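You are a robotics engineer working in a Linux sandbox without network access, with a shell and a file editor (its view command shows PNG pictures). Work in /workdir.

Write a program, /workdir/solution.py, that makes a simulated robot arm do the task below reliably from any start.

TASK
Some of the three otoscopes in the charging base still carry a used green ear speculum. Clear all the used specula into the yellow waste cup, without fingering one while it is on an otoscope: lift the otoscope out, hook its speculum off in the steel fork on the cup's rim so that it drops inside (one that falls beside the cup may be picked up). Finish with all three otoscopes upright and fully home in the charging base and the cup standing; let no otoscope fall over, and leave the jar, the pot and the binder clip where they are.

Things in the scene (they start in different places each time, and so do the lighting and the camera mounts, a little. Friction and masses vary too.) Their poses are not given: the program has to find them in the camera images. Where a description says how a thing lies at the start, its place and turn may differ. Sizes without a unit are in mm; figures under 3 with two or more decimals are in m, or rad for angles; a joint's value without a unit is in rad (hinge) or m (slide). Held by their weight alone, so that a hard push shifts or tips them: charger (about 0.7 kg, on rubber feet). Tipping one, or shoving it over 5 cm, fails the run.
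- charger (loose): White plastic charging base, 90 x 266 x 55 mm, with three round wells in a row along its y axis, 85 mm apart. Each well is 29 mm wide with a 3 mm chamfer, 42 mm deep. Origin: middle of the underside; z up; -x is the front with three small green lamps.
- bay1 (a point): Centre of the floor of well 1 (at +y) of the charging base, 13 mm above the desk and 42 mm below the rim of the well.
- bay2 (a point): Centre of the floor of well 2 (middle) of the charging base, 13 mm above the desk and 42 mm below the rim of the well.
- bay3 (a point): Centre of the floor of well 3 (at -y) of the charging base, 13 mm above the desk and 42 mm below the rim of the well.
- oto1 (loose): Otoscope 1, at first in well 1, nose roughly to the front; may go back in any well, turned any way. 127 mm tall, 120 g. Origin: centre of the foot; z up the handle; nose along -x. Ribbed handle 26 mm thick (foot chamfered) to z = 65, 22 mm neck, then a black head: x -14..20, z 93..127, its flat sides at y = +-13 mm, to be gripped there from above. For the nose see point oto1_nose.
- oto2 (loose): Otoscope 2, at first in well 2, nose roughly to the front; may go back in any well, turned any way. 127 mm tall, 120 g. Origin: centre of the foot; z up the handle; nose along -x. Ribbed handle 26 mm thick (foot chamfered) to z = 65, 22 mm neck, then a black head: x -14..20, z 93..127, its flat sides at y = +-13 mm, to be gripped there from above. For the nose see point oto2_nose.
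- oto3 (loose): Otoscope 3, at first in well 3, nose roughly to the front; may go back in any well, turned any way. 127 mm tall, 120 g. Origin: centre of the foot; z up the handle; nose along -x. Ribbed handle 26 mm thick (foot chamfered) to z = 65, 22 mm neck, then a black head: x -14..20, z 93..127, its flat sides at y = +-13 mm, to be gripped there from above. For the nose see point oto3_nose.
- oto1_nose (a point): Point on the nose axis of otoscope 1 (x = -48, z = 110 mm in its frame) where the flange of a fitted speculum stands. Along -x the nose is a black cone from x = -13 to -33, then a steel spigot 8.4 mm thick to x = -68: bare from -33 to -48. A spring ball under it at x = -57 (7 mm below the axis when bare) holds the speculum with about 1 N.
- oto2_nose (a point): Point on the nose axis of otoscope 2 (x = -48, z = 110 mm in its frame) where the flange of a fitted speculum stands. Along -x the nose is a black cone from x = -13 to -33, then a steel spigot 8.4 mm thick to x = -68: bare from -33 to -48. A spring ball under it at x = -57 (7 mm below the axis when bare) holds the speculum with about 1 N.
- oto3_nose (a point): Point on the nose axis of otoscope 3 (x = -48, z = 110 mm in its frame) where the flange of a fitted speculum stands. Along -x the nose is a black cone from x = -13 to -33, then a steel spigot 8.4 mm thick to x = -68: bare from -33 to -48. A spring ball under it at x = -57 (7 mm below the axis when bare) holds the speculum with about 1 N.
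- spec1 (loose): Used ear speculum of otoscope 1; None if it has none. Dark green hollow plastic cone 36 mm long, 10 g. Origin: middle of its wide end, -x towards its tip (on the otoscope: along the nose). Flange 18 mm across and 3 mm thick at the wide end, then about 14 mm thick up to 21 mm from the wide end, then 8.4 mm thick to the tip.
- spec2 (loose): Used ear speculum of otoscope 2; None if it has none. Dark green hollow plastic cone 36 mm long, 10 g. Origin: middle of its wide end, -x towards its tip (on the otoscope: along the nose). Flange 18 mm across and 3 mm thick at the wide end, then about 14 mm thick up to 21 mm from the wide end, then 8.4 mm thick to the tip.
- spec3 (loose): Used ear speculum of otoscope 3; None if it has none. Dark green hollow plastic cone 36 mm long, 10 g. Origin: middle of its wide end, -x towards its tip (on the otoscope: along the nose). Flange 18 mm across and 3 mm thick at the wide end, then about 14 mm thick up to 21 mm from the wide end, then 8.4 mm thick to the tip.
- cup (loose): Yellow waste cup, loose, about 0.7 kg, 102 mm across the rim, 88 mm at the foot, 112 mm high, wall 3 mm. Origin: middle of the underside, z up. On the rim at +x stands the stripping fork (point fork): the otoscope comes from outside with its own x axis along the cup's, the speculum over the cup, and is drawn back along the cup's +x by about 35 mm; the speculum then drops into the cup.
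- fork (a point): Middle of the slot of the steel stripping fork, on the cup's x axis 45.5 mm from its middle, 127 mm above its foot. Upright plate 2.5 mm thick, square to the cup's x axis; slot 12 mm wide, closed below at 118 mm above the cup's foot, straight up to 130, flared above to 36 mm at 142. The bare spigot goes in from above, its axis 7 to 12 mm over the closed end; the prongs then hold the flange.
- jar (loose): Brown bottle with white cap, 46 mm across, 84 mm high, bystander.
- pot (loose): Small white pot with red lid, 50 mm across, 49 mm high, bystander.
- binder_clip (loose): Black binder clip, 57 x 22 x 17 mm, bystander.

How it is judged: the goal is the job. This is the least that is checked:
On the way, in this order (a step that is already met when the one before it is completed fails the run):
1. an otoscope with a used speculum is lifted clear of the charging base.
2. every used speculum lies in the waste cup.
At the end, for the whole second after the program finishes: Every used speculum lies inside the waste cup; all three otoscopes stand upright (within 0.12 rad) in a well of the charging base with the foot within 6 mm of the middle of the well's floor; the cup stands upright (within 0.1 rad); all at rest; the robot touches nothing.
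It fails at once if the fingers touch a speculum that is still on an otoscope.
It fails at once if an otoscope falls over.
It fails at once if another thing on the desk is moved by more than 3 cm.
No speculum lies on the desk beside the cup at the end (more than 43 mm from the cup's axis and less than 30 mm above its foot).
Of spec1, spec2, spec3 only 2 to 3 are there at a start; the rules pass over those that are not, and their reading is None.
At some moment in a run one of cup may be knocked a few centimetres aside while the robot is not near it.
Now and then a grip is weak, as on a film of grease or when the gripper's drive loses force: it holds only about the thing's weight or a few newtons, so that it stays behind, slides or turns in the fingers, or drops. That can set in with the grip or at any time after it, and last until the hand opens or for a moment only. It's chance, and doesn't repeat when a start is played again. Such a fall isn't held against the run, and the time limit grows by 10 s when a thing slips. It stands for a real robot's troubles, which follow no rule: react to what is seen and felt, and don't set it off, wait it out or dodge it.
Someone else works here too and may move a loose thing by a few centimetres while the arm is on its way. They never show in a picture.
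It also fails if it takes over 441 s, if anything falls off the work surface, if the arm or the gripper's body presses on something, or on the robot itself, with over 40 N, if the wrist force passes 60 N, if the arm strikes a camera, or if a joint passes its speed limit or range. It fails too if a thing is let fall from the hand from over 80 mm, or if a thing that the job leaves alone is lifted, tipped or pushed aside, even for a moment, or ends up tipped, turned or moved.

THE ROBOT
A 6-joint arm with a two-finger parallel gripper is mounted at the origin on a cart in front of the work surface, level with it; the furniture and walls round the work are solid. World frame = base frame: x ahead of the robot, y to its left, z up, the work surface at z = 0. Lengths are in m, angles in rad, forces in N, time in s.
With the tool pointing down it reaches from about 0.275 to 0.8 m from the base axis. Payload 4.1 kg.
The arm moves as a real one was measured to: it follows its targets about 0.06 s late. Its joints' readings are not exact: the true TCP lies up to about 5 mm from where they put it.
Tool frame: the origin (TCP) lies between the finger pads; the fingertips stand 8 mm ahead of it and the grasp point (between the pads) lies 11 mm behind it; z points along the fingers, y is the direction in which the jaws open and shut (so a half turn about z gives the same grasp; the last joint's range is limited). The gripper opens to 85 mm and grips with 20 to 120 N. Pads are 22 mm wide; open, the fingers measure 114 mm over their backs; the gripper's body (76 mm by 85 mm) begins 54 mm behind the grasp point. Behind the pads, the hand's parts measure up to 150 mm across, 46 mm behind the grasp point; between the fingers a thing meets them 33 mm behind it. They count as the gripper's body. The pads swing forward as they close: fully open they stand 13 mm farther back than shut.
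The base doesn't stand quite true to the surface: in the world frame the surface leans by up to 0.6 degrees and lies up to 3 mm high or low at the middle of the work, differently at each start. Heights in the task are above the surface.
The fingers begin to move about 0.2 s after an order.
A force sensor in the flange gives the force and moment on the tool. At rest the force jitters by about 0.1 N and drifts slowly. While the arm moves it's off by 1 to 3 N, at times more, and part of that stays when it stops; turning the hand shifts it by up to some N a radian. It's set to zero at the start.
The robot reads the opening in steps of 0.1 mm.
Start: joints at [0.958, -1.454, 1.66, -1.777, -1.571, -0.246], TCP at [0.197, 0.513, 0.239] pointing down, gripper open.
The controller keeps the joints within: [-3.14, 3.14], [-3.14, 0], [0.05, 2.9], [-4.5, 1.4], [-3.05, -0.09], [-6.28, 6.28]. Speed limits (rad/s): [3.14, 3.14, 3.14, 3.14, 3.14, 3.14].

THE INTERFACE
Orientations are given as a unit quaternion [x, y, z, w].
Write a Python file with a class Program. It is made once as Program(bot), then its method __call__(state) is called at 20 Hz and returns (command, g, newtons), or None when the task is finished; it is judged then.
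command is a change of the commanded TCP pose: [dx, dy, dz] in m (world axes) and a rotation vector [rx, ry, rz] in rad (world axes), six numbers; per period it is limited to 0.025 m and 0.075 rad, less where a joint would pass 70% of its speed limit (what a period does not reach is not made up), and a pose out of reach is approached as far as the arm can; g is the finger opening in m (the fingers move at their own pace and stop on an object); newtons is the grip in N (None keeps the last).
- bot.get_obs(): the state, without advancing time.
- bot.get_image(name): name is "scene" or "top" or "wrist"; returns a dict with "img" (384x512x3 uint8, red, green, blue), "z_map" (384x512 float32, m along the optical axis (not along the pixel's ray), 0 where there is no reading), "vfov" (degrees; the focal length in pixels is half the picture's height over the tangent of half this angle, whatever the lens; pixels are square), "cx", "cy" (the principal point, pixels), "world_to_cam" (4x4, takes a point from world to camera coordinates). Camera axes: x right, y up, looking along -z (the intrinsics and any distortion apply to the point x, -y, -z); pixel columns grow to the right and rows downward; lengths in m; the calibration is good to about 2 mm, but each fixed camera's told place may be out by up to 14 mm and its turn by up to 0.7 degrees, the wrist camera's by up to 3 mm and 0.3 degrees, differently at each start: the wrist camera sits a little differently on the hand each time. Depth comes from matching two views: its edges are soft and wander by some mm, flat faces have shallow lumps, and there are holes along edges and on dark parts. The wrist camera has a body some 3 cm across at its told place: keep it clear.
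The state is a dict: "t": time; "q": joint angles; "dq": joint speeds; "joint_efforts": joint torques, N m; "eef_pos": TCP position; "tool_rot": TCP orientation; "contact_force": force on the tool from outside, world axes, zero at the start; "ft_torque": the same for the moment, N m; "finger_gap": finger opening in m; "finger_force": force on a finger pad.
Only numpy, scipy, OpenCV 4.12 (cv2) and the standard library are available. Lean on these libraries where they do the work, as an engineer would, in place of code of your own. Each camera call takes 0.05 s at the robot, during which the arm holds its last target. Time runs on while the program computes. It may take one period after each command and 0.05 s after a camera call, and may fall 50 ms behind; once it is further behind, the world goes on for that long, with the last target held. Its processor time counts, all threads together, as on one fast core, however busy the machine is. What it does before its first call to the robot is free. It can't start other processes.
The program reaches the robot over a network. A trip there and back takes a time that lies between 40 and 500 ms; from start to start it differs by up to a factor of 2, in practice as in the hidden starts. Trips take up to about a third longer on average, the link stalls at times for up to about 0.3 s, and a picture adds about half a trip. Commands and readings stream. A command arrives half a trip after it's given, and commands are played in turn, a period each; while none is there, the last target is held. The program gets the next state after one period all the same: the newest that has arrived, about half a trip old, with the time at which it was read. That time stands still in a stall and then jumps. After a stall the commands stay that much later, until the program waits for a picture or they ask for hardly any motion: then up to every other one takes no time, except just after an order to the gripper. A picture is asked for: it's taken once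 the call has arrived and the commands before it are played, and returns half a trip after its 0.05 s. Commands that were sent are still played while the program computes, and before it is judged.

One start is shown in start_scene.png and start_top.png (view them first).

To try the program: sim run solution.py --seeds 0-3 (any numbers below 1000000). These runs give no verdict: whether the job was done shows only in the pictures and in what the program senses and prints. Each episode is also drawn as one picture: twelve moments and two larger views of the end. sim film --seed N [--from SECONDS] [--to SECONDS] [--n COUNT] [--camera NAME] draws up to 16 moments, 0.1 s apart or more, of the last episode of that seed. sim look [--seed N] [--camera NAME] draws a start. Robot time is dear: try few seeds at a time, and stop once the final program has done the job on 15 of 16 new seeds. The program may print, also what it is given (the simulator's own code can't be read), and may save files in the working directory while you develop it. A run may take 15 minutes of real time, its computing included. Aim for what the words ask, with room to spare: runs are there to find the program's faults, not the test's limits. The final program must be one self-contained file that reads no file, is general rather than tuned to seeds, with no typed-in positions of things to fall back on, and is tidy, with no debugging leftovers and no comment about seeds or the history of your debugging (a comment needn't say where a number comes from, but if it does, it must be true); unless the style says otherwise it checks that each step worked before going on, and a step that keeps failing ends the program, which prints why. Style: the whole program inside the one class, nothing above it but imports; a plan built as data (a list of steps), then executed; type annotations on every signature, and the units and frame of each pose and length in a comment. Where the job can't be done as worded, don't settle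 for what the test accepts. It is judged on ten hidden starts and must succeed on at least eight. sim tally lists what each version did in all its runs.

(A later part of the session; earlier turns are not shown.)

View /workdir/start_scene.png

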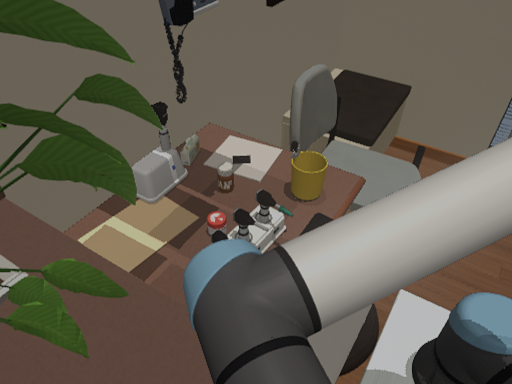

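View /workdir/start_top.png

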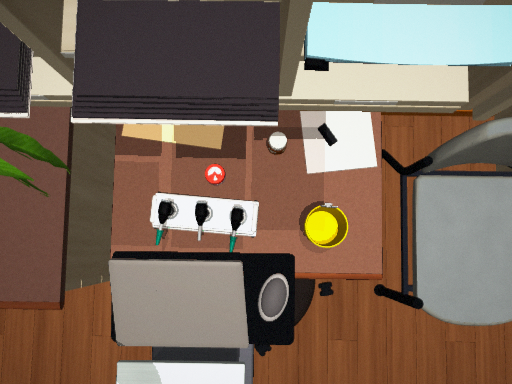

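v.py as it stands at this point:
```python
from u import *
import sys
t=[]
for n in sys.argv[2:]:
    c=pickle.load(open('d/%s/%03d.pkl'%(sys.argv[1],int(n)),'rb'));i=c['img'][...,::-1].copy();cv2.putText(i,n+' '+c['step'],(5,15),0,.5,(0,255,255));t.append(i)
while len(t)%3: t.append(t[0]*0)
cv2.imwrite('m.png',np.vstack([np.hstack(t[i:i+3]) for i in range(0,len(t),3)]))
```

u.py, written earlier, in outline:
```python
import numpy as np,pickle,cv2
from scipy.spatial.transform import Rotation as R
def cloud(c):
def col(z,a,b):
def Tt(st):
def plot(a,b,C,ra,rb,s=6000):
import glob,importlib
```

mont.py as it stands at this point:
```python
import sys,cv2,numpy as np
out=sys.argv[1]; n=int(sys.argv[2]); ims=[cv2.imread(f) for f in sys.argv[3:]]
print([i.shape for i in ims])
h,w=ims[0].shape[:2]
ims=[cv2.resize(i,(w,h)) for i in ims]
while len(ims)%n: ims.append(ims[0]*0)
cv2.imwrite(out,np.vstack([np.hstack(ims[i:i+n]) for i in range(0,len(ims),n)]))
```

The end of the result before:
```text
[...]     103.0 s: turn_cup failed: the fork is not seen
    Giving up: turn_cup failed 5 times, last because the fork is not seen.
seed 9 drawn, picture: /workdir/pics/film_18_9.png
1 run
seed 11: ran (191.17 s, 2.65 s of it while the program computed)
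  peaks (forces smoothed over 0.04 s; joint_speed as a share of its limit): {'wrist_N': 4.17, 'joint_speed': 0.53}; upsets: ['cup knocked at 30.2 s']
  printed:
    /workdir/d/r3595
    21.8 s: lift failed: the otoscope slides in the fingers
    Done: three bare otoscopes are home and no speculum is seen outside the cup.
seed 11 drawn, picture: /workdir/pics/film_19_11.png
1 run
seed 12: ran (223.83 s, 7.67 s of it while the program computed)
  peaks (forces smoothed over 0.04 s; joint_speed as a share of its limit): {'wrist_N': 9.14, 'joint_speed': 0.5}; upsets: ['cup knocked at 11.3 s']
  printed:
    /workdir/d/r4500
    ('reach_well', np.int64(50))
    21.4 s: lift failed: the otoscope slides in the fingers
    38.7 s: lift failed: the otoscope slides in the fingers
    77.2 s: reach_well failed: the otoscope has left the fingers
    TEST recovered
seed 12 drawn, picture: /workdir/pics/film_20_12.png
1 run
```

```bash
cd /workdir; grep -E 'VIEW|held' d/r3595/txt | sed -n 5,50p; echo; grep -E 'VIEW|held' d/r4500/txt | grep -v -E 'survey|overview'; tail -8 d/r7370/txt; n=$(grep -E '^59.9 VIEW' d/r7370/txt | cut -d' ' -f3);  python3 v.py r7370 $((n-2)) $((n-1)) $n
```

View /workdir/m.png

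View /workdir/pics/film_20_12.png

```text
14.2 VIEW 4 grip gap 52.0 ff 0 lag 0.1 [2.  1.8 0.2]
18.6 VIEW 5 grip gap 26.0 ff 3 lag 0.1 [2.  1.8 0.2]
18.6     held [  0.8   0.1 -18.1] [-180.    0.    0.] 1.0
20.3 VIEW 6 lift gap 26.0 ff 3 lag 0.1 [2.3 0.9 0.3]
20.3     held [ 1.5  0.2 -0.2] [-180.    -0.1    0. ] 0.99
26.6 VIEW 7 survey gap 52.0 ff 0 lag 0.1 [1.1 2.3 0.7]
29.7 VIEW 8 survey gap 52.0 ff 0 lag 0.1 [1.6 1.6 0.4]
31.4 VIEW 9 grip gap 52.0 ff 0 lag 0.1 [1.8 2.3 0.7]
35.8 VIEW 10 grip gap 25.5 ff 43 lag 0.1 [1.7 1.8 2.7]
35.8     held [  0.4   0.1 -18. ] [-180.     0.3    0. ] 1.0
37.5 VIEW 11 lift gap 25.5 ff 43 lag 0.2 [ 1.8  2.3 -1.5]
37.5     held [  0.4   0.  -18. ] [-180.     0.3    0. ] 1.0
46.8 VIEW 12 sight_fork gap 25.5 ff 43 lag 0.2 [ 0.5  3.3 -1.2]
46.8     held [  0.8   0.2 -17.8] [-180.     0.4    0. ] 1.0
48.0 VIEW 13 sight_fork gap 25.5 ff 43 lag 0.2 [ 0.5  3.3 -1.3]
48.0     held [  0.7   0.3 -18. ] [-180.     0.3    0. ] 1.0
50.2 VIEW 14 choose_roll gap 25.5 ff 43 lag 0.2 [-0.9  3.3 -0.9]
50.2     held [  0.7   0.1 -17.7] [-180.     0.3    0. ] 1.0
52.4 VIEW 15 reach_fork gap 25.5 ff 43 lag 0.1 [ 1.9  3.4 -0.7]
52.4     held [  0.8   0.2 -17.9] [-180.     0.3    0. ] 1.0
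54.8 VIEW 16 reach_fork gap 25.5 ff 43 lag 0.2 [ 1.4  3.  -0.7]
54.8     held [  0.7   0.1 -17.8] [-180.     0.3    0. ] 1.0
56.6 VIEW 17 hook gap 25.5 ff 43 lag 0.1 [ 1.3  3.8 -1.1]
56.6     held [  0.8   0.2 -17.8] [-180.     0.3    0. ] 1.0
59.8 VIEW 18 hook gap 25.5 ff 43 lag 0.2 [ 1.2  3.4 -1.1]
59.8     held [  0.5   0.1 -18. ] [-180.     0.2    0. ] 0.95
63.1 VIEW 19 strip gap 25.5 ff 43 lag 0.1 [ 1.5  3.2 -1.5]
63.1     held [  0.6   0.3 -17.9] [-180.     0.6    0. ] 0.92
67.6 VIEW 20 reach_well gap 25.5 ff 43 lag 0.2 [ 1.8  1.7 -0.6]
67.6     held [  0.5   0.2 -17.9] [-180.     0.7    0. ] 1.0
69.8 VIEW 21 reach_well gap 25.5 ff 43 lag 0.2 [ 2.   1.5 -0.6]
69.8     held [  0.4   0.2 -18. ] [-180.     0.7    0. ] 1.0
71.6 VIEW 22 seat gap 25.5 ff 43 lag 0.2 [ 2.1  1.9 -0.2]
71.6     held [  0.5   0.3 -17.9] [-180.     0.7    0. ] 1.0
75.4 VIEW 23 seat gap 25.5 ff 43 lag 0.2 [ 1.5  2.  -1.1]
75.4     held [  0.5   0.3 -18. ] [-180.     0.6    0. ] 1.0
79.7 VIEW 24 check_home gap 52.0 ff 0 lag 0.1 [1.7 2.2 0.4]
82.0 VIEW 25 grip gap 52.0 ff 0 lag 0.1 [2.2 1.  1.4]
86.2 VIEW 26 grip gap 25.5 ff 44 lag 0.2 [1.6 0.9 2.1]
86.2     held [  1.2   0.1 -18. ] [-180.   -0.    0.] 1.0
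87.7 VIEW 27 lift gap 25.9 ff 16 lag 0.3 [ 1.4 -0.2 -0.7]
87.7     held [  1.    0.2 -17.6] [-180.     0.2    0. ] 1.0
93.2 VIEW 28 sight_fork gap 25.5 ff 48 lag 0.2 [-0.3  4.4 -0.4]
93.2     held [  1.7   0.2 -15.8] [-180.    -0.2    0. ] 1.0
95.2 VIEW 29 choose_roll gap 25.5 ff 48 lag 0.2 [-0.7  3.5 -0.4]
95.2     held [  1.5   0.1 -15.7] [-180.    -0.1    0. ] 1.0

6.6 VIEW 1 calibrate gap 0.0 ff 0 lag 0.0 [ 1.3 -0.4  0.1]
14.6 VIEW 4 grip gap 52.0 ff 0 lag 0.0 [ 1.7 -0.2  0.7]
18.6 VIEW 5 grip gap 25.9 ff 8 lag 0.1 [ 1.2 -0.4  0.4]
18.6     held [  0.7   0.3 -17.9] [-180.     0.2    0. ] 1.0
20.0 VIEW 6 lift gap 25.9 ff 8 lag 0.0 [ 2.2 -0.2 -0.6]
20.0     held [ 2.2  0.3 -0.1] [-180.    -0.6    0. ] 0.99
31.4 VIEW 9 grip gap 52.0 ff 0 lag 0.0 [ 1.9 -0.5  0.3]
35.8 VIEW 10 grip gap 26.0 ff 3 lag 0.1 [ 2.1 -0.6  0.8]
35.8     held [  0.6   0.3 -18.1] [-180.    0.    0.] 1.0
37.3 VIEW 11 lift gap 26.0 ff 3 lag 0.0 [ 1.9 -0.2  0.3]
37.3     held [ 1.6  0.3 -0.2] [-180.    -0.1    0. ] 1.0
48.2 VIEW 14 grip gap 52.0 ff 0 lag 0.1 [ 1.6 -0.3  0.9]
52.3 VIEW 15 grip gap 25.5 ff 44 lag 0.2 [ 1.  -0.   2.3]
52.3     held [  0.9   0.3 -17.9] [-180.     0.1    0. ] 0.99
53.9 VIEW 16 lift gap 25.5 ff 43 lag 0.1 [ 1.5 -0.4 -1.4]
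53.9     held [  0.9   0.4 -17.8] [-180.     0.3    0. ] 1.0
61.9 VIEW 17 sight_fork gap 25.5 ff 43 lag 0.1 [ 0.7  1.6 -1.6]
61.9     held [  0.9   0.4 -17.7] [-180.     0.3    0. ] 1.0
63.3 VIEW 18 reach_fork gap 25.5 ff 43 lag 0.1 [-0.2  1.3 -1.4]
63.3     held [  0.9   0.4 -17.8] [-180.     0.4    0. ] 1.0
65.4 VIEW 19 reach_fork gap 25.5 ff 43 lag 0.1 [-0.2  1.7 -1. ]
65.4     held [  0.8   0.4 -17.7] [-180.     0.3    0. ] 0.99
67.0 VIEW 20 hook gap 25.5 ff 43 lag 0.1 [-0.2  1.8 -0.7]
67.0     held [  0.8   0.5 -17.7] [-180.     0.3    0. ] 1.0
70.1 VIEW 21 hook gap 25.5 ff 43 lag 0.1 [ 0.3  2.2 -1.2]
70.1     held [  0.7   0.5 -17.8] [-180.     0.1    0. ] 0.95
73.2 VIEW 22 strip gap 25.5 ff 44 lag 0.1 [ 0.4  1.7 -1. ]
73.2     held [  0.7   0.5 -17.8] [-180.     0.7    0. ] 0.91
91.8 VIEW 26 plan_rescue gap 52.0 ff 0 lag 0.0 [ 1.2 -0.4 -0. ]
94.0 VIEW 27 plan_rescue gap 52.0 ff 0 lag 0.0 [ 1.4 -1.   0.5]
104.8 VIEW 28 grip_fallen gap 20.5 ff 118 lag 0.7 [-0.1  0.6  7.2]
104.8     held [-50.8   0.4   4.5] [ 90.    1.7 -90. ] 0.97
106.2 VIEW 29 lift gap 20.5 ff 118 lag 0.2 [ 1.6 -0.  -1.4]
106.2     held [-50.7   0.4   4.6] [ 89.8   1.7 -90. ] 0.98
116.2 VIEW 30 lay_down gap 20.5 ff 118 lag 0.2 [-0.8  0.1 -0.5]
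116.2     held [-50.9   0.3   4.8] [ 89.8   1.7 -90. ] 0.97
138.4 VIEW 34 plan_rescue gap 52.0 ff 0 lag 0.0 [ 1.5  0.3 -0.3]
140.4 VIEW 35 plan_rescue gap 52.0 ff 0 lag 0.0 [ 2.1 -0.1  0.2]
155.9 VIEW 36 grip_fallen gap 20.0 ff 118 lag 0.4 [-1.9  0.8  3.8]
155.9     held [-41.4   0.8 -28.4] [130.1  -7.5 -96.3] 0.4
157.8 VIEW 37 lift gap 19.9 ff 118 lag 0.2 [-0.6 -0.  -2.1]
157.8     held [-41.3   0.7 -28.3] [130.1  -7.5 -96.3] 0.39
170.7 VIEW 38 stand_up gap 19.9 ff 118 lag 0.2 [ 0.9 -0.5 -0.2]
170.7     held [-41.    0.7 -28.4] [130.2  -7.5 -96.3] 0.96
173.0 VIEW 39 seat gap 19.9 ff 118 lag 0.2 [ 0.9 -0.7  0.6]
173.0     held [-41.2   0.8 -28.6] [130.2  -7.5 -96.3] 0.37
177.1 VIEW 40 seat gap 19.9 ff 119 lag 0.4 [-4.5 -0.3  1.1]
177.1     held [-42.2   0.5 -27. ] [128.2  -7.7 -96. ] 0.43
193.9 VIEW 43 grip gap 52.0 ff 0 lag 0.0 [1.6 1.6 0.5]
197.9 VIEW 44 grip gap 25.5 ff 42 lag 0.1 [-0.7  1.5  3.2]
197.9     held [  0.5   0.6 -17.9] [-180.     0.3    0. ] 0.99
199.3 VIEW 45 lift gap 25.5 ff 41 lag 0.2 [ 2.   0.9 -2.2]
199.3     held [  0.6   0.6 -17.9] [-180.     0.3    0. ] 1.0
203.6 VIEW 46 reach_well gap 25.5 ff 41 lag 0.1 [ 1.4 -0.1 -1.1]
203.6     held [  0.6   0.6 -17.8] [-180.     0.4    0. ] 1.0
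205.5 VIEW 47 reach_well gap 25.5 ff 41 lag 0.2 [ 2.   0.6 -1.3]
205.5     held [  0.6   0.5 -17.8] [-180.     0.4    0. ] 1.0
207.1 VIEW 48 seat gap 25.5 ff 41 lag 0.1 [ 1.5  0.2 -1. ]
207.1     held [  0.7   0.5 -17.8] [-180.     0.3    0. ] 1.0
210.8 VIEW 49 seat gap 25.5 ff 41 lag 0.1 [ 1.6 -0.5 -1.6]
210.8     held [  0.6   0.5 -17.9] [-180.     0.3    0. ] 1.0
214.8 VIEW 50 check_home gap 52.0 ff 0 lag 0.0 [ 1.9  0.  -0.7]
88.8 VIEW 31 turn_cup gap 30.0 ff 0 lag 0.1 [-1.7  2.7  0.3]
92.8 VIEW 32 plan_turn gap 30.0 ff 0 lag 0.1 [-4.8  2.5 -0.3]
94.6 VIEW 33 plan_turn gap 30.0 ff 0 lag 0.0 [-4.4  2.9 -0.4]
96.0 VIEW 34 plan_turn gap 30.0 ff 0 lag 0.0 [-4.5  1.9 -0.2]
96.0     fork [ 511.8 -352.   125.1] [  -0.4   -0.5 -124.4]
100.7 VIEW 35 turn_cup gap 30.0 ff 0 lag 0.1 [-1.4  3.   0.1]
100.7     fork [ 511.9 -351.3  125.4] [  -0.4   -0.2 -123.8]
103.0 VIEW 36 turn_cup gap 30.0 ff 0 lag 0.0 [-1.9  3.4  0.6]
```

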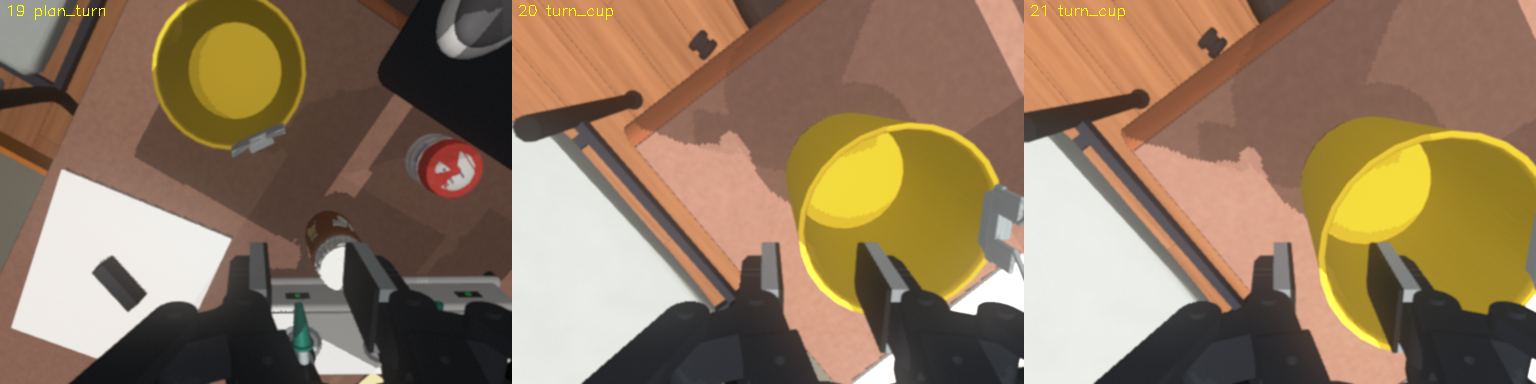

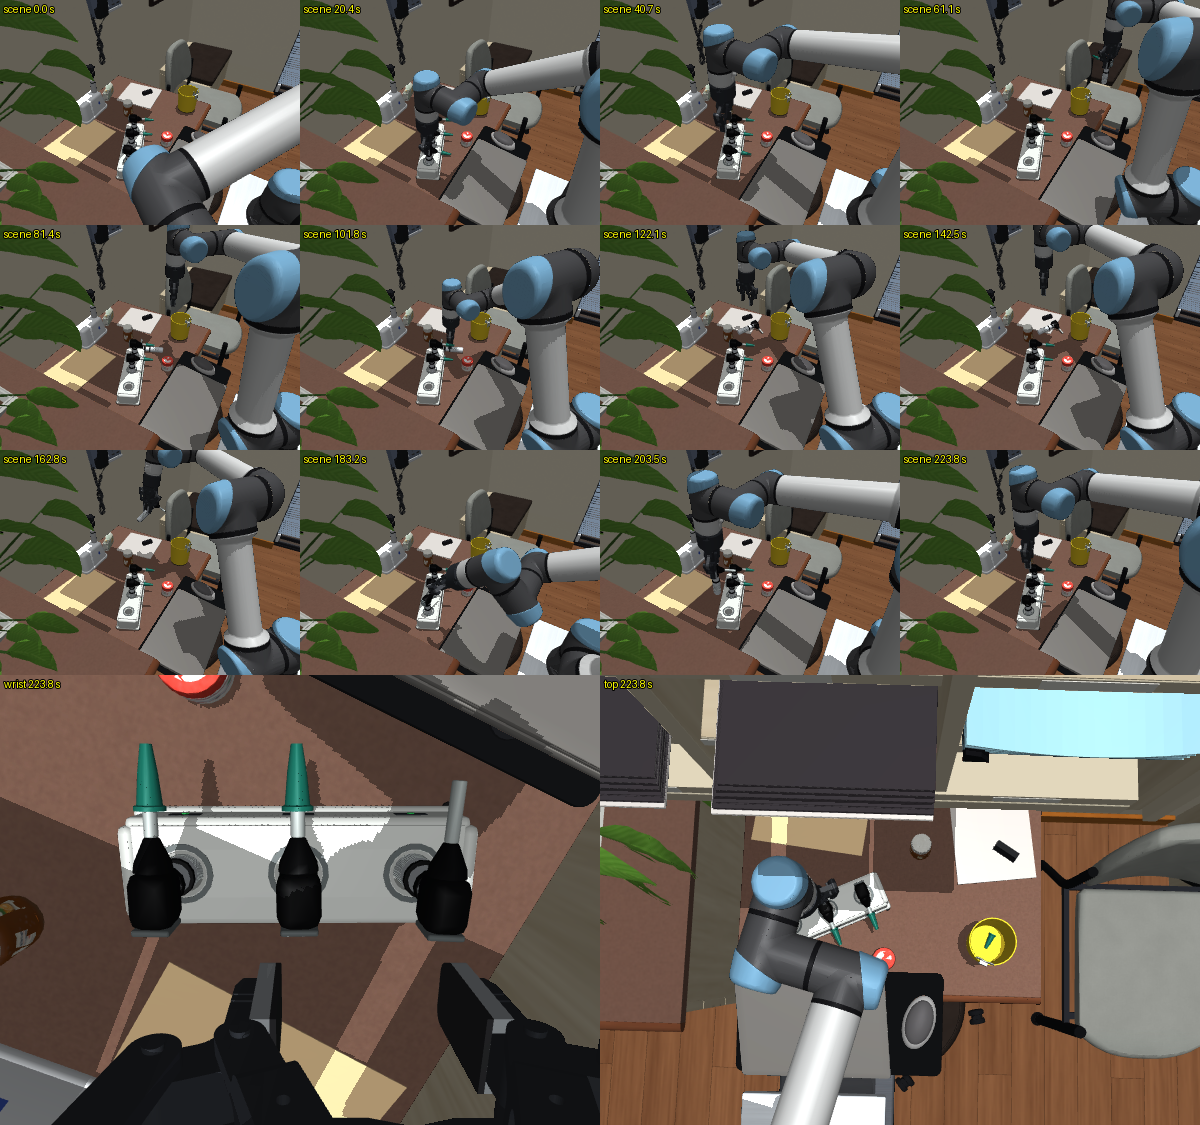

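```bash
cd /workdir; python3 - <<'E'
from u import *
for d,a,b in (('r3595',16.8,18.7),('r3595',85,92),('r4500',16.8,21)):
  L=pickle.load(open('d/%s/log.pkl'%d,'rb'));print(d)
  for l in [l for l in L if a<l[0]<b][::2]: print('%.2f'%l[0],l[1],'z %.3f'%l[2][2],'fz %.1f gap %.1f ff %.1f'%(l[3][2],l[5]*1e3,l[6]))
E
python3 v.py r4500 28 36 38 39 40 41; mv m.png m0.png;python3 v.py r3595 13 14 16 17 18 19; python3 mont.py m.png 1 m0.png m.png
```

View /workdir/m.png

```text
r3595
16.81 grip/close_on/fingers/hold z 0.100 fz 0.4 gap 52.0 ff 0.0
16.91 grip/close_on/fingers/hold z 0.099 fz 0.5 gap 52.0 ff 0.0
17.06 grip/close_on/fingers/hold z 0.099 fz 0.3 gap 47.3 ff 0.0
17.18 grip/close_on/fingers/hold z 0.099 fz 0.4 gap 30.0 ff 0.0
17.27 grip/close_on/fingers/hold z 0.099 fz 1.7 gap 25.5 ff 43.6
17.36 grip/close_on/fingers/hold z 0.099 fz 1.7 gap 25.5 ff 43.6
17.46 grip/close_on/fingers/hold z 0.099 fz -0.3 gap 25.8 ff 21.7
17.56 grip/close_on/fingers/hold z 0.099 fz 0.0 gap 26.0 ff 2.8
17.59 grip/close_on/fingers/hold z 0.099 fz 0.2 gap 26.0 ff 2.6
17.66 grip/close_on/fingers/hold z 0.099 fz 0.2 gap 26.0 ff 2.6
17.76 grip/close_on/look_holding/look/hold z 0.099 fz 0.3 gap 26.0 ff 2.5
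17.93 grip/close_on/look_holding/look/hold z 0.099 fz 0.1 gap 26.0 ff 2.5
18.03 lift/move z 0.099 fz 0.2 gap 26.0 ff 2.5
r3595
85.03 grip/close_on/fingers/hold z 0.099 fz 4.3 gap 25.5 ff 44.0
85.12 grip/close_on/fingers/hold z 0.099 fz 2.1 gap 25.5 ff 43.6
85.23 grip/close_on/fingers/hold z 0.099 fz 2.0 gap 25.5 ff 43.6
85.33 grip/close_on/look_holding/look/hold z 0.100 fz 1.8 gap 25.5 ff 43.6
85.33 grip/close_on/look_holding/look/hold z 0.100 fz 1.8 gap 25.5 ff 43.6
86.22 lift/move z 0.099 fz 1.9 gap 25.5 ff 43.6
86.33 lift/move z 0.099 fz 2.0 gap 25.5 ff 43.6
86.42 lift/move z 0.099 fz 2.1 gap 25.5 ff 43.6
86.52 lift/move z 0.100 fz 1.9 gap 25.5 ff 43.6
86.62 lift/move z 0.099 fz 2.1 gap 25.5 ff 43.6
86.71 lift/move z 0.100 fz -0.5 gap 25.5 ff 43.4
86.81 lift/move z 0.101 fz -0.8 gap 25.5 ff 43.3
86.92 lift/look_holding/look/hold z 0.104 fz -0.8 gap 25.5 ff 43.3
87.02 lift/look_holding/look/hold z 0.107 fz -1.4 gap 25.5 ff 43.3
87.12 lift/move z 0.111 fz -0.8 gap 25.5 ff 43.3
87.81 lift/move z 0.117 fz -0.7 gap 25.9 ff 16.0
87.92 lift/move z 0.117 fz -0.7 gap 25.9 ff 16.0
87.99 lift/move z 0.117 fz -0.9 gap 25.9 ff 16.0
88.09 lift/move z 0.117 fz -0.8 gap 25.9 ff 16.0
88.22 lift/move z 0.117 fz -0.9 gap 25.9 ff 16.0
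88.33 lift/move z 0.118 fz -1.4 gap 25.9 ff 16.1
88.45 lift/move z 0.121 fz -1.8 gap 25.5 ff 47.7
88.53 lift/move z 0.124 fz -1.7 gap 25.5 ff 47.7
88.63 lift/move z 0.128 fz -1.0 gap 25.5 ff 47.7
88.66 sight_fork/rise/move z 0.130 fz -0.6 gap 25.5 ff 47.7
88.72 sight_fork/rise/move z 0.133 fz -1.0 gap 25.5 ff 47.8
88.82 sight_fork/rise/move z 0.137 fz -1.1 gap 25.5 ff 47.9
88.97 sight_fork/rise/move z 0.144 fz -0.0 gap 25.5 ff 47.9
89.08 sight_fork/rise/move z 0.148 fz -0.9 gap 25.5 ff 47.9
89.22 sight_fork/rise/move z 0.149 fz -1.0 gap 25.5 ff 47.9
89.35 sight_fork/rise/move z 0.153 fz -1.5 gap 25.5 ff 47.9
89.45 sight_fork/rise/move z 0.160 fz -1.5 gap 25.5 ff 47.9
89.53 sight_fork/rise/move z 0.168 fz -1.2 gap 25.5 ff 47.9
89.62 sight_fork/rise/move z 0.182 fz -2.0 gap 25.5 ff 47.9
89.72 sight_fork/rise/move z 0.196 fz -1.6 gap 25.5 ff 47.9
89.77 sight_fork/carry/move z 0.205 fz -1.0 gap 25.5 ff 47.9
89.92 sight_fork/carry/move z 0.230 fz -0.9 gap 25.5 ff 47.9
90.03 sight_fork/carry/move z 0.244 fz -0.7 gap 25.5 ff 47.9
90.12 sight_fork/carry/move z 0.254 fz -0.6 gap 25.5 ff 47.9
90.22 sight_fork/carry/move z 0.261 fz -1.2 gap 25.5 ff 47.9
90.32 sight_fork/carry/move z 0.265 fz -0.9 gap 25.5 ff 47.9
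90.41 sight_fork/carry/move z 0.265 fz -1.1 gap 25.5 ff 47.9
90.51 sight_fork/carry/move z 0.265 fz -0.9 gap 25.5 ff 47.9
90.61 sight_fork/carry/move z 0.265 fz -0.1 gap 25.5 ff 47.9
90.67 sight_fork/carry/move z 0.265 fz -0.3 gap 25.5 ff 47.9
90.78 sight_fork/carry/move z 0.264 fz -0.6 gap 25.5 ff 47.9
90.94 sight_fork/carry/move z 0.264 fz -0.3 gap 25.5 ff 47.9
91.01 sight_fork/carry/move z 0.264 fz -0.8 gap 25.5 ff 47.9
91.11 sight_fork/carry/move z 0.264 fz -1.6 gap 25.5 ff 47.9
91.23 sight_fork/carry/move z 0.264 fz -1.6 gap 25.5 ff 48.0
91.33 sight_fork/carry/move z 0.263 fz -0.7 gap 25.5 ff 48.0
91.43 sight_fork/carry/move z 0.263 fz -0.6 gap 25.5 ff 48.0
91.53 sight_fork/carry/move z 0.263 fz -0.5 gap 25.5 ff 48.0
91.63 sight_fork/carry/move z 0.262 fz -2.0 gap 25.5 ff 48.0
91.75 sight_fork/carry/move z 0.262 fz -0.8 gap 25.5 ff 48.0
91.81 sight_fork/carry/move z 0.262 fz -0.4 gap 25.5 ff 48.0
91.90 sight_fork/carry/move z 0.262 fz -1.0 gap 25.5 ff 48.0
r4500
16.82 grip/close_on/fingers/hold z 0.111 fz 1.1 gap 52.0 ff 0.0
16.98 grip/close_on/fingers/hold z 0.106 fz 0.3 gap 52.0 ff 0.0
17.10 grip/close_on/fingers/hold z 0.104 fz -0.3 gap 52.0 ff 0.0
17.22 grip/close_on/fingers/hold z 0.103 fz -0.5 gap 52.0 ff 0.0
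17.29 grip/close_on/fingers/hold z 0.103 fz -0.5 gap 52.0 ff 0.0
17.39 grip/close_on/fingers/hold z 0.103 fz -0.2 gap 51.4 ff 0.0
17.52 grip/close_on/fingers/hold z 0.103 fz -0.3 gap 33.7 ff 0.0
17.61 grip/close_on/fingers/hold z 0.103 fz 1.2 gap 25.5 ff 43.9
17.70 grip/close_on/fingers/hold z 0.103 fz 1.4 gap 25.5 ff 43.9
17.79 grip/close_on/fingers/hold z 0.103 fz 1.6 gap 25.5 ff 43.8
17.89 grip/close_on/look_holding/look/hold z 0.103 fz 1.6 gap 25.5 ff 43.9
18.01 grip/close_on/look_holding/look/hold z 0.103 fz 1.3 gap 25.5 ff 43.9
18.12 lift/move z 0.103 fz 0.9 gap 25.5 ff 43.6
18.72 lift/move z 0.103 fz 0.4 gap 25.9 ff 8.4
18.81 lift/move z 0.103 fz 0.2 gap 25.9 ff 8.4
18.88 lift/move z 0.103 fz 0.5 gap 25.9 ff 8.4
18.93 lift/move z 0.103 fz 0.4 gap 25.9 ff 8.4
19.12 lift/move z 0.105 fz -0.6 gap 25.9 ff 8.3
19.20 lift/move z 0.107 fz -0.7 gap 25.9 ff 8.3
19.32 lift/move z 0.111 fz -0.4 gap 25.9 ff 7.6
19.41 lift/look_holding/look/hold z 0.113 fz -0.3 gap 25.9 ff 7.0
19.49 lift/look_holding/look/hold z 0.115 fz -0.9 gap 25.9 ff 6.5
20.28 lift/move z 0.121 fz -0.3 gap 25.9 ff 8.4
20.38 lift/move z 0.121 fz -0.6 gap 25.9 ff 8.4
20.48 lift/release/fingers/hold z 0.121 fz -0.3 gap 25.9 ff 8.4
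20.57 lift/release/fingers/hold z 0.121 fz -0.5 gap 25.9 ff 8.4
20.68 lift/release/fingers/hold z 0.121 fz -0.4 gap 25.9 ff 8.4
20.77 lift/release/fingers/hold z 0.121 fz -0.3 gap 25.9 ff 8.4
20.88 lift/release/fingers/hold z 0.121 fz -0.3 gap 25.9 ff 8.4
20.98 lift/release/fingers/hold z 0.121 fz 0.3 gap 33.0 ff 0.0
[(768, 1536, 3), (768, 1536, 3)]
```

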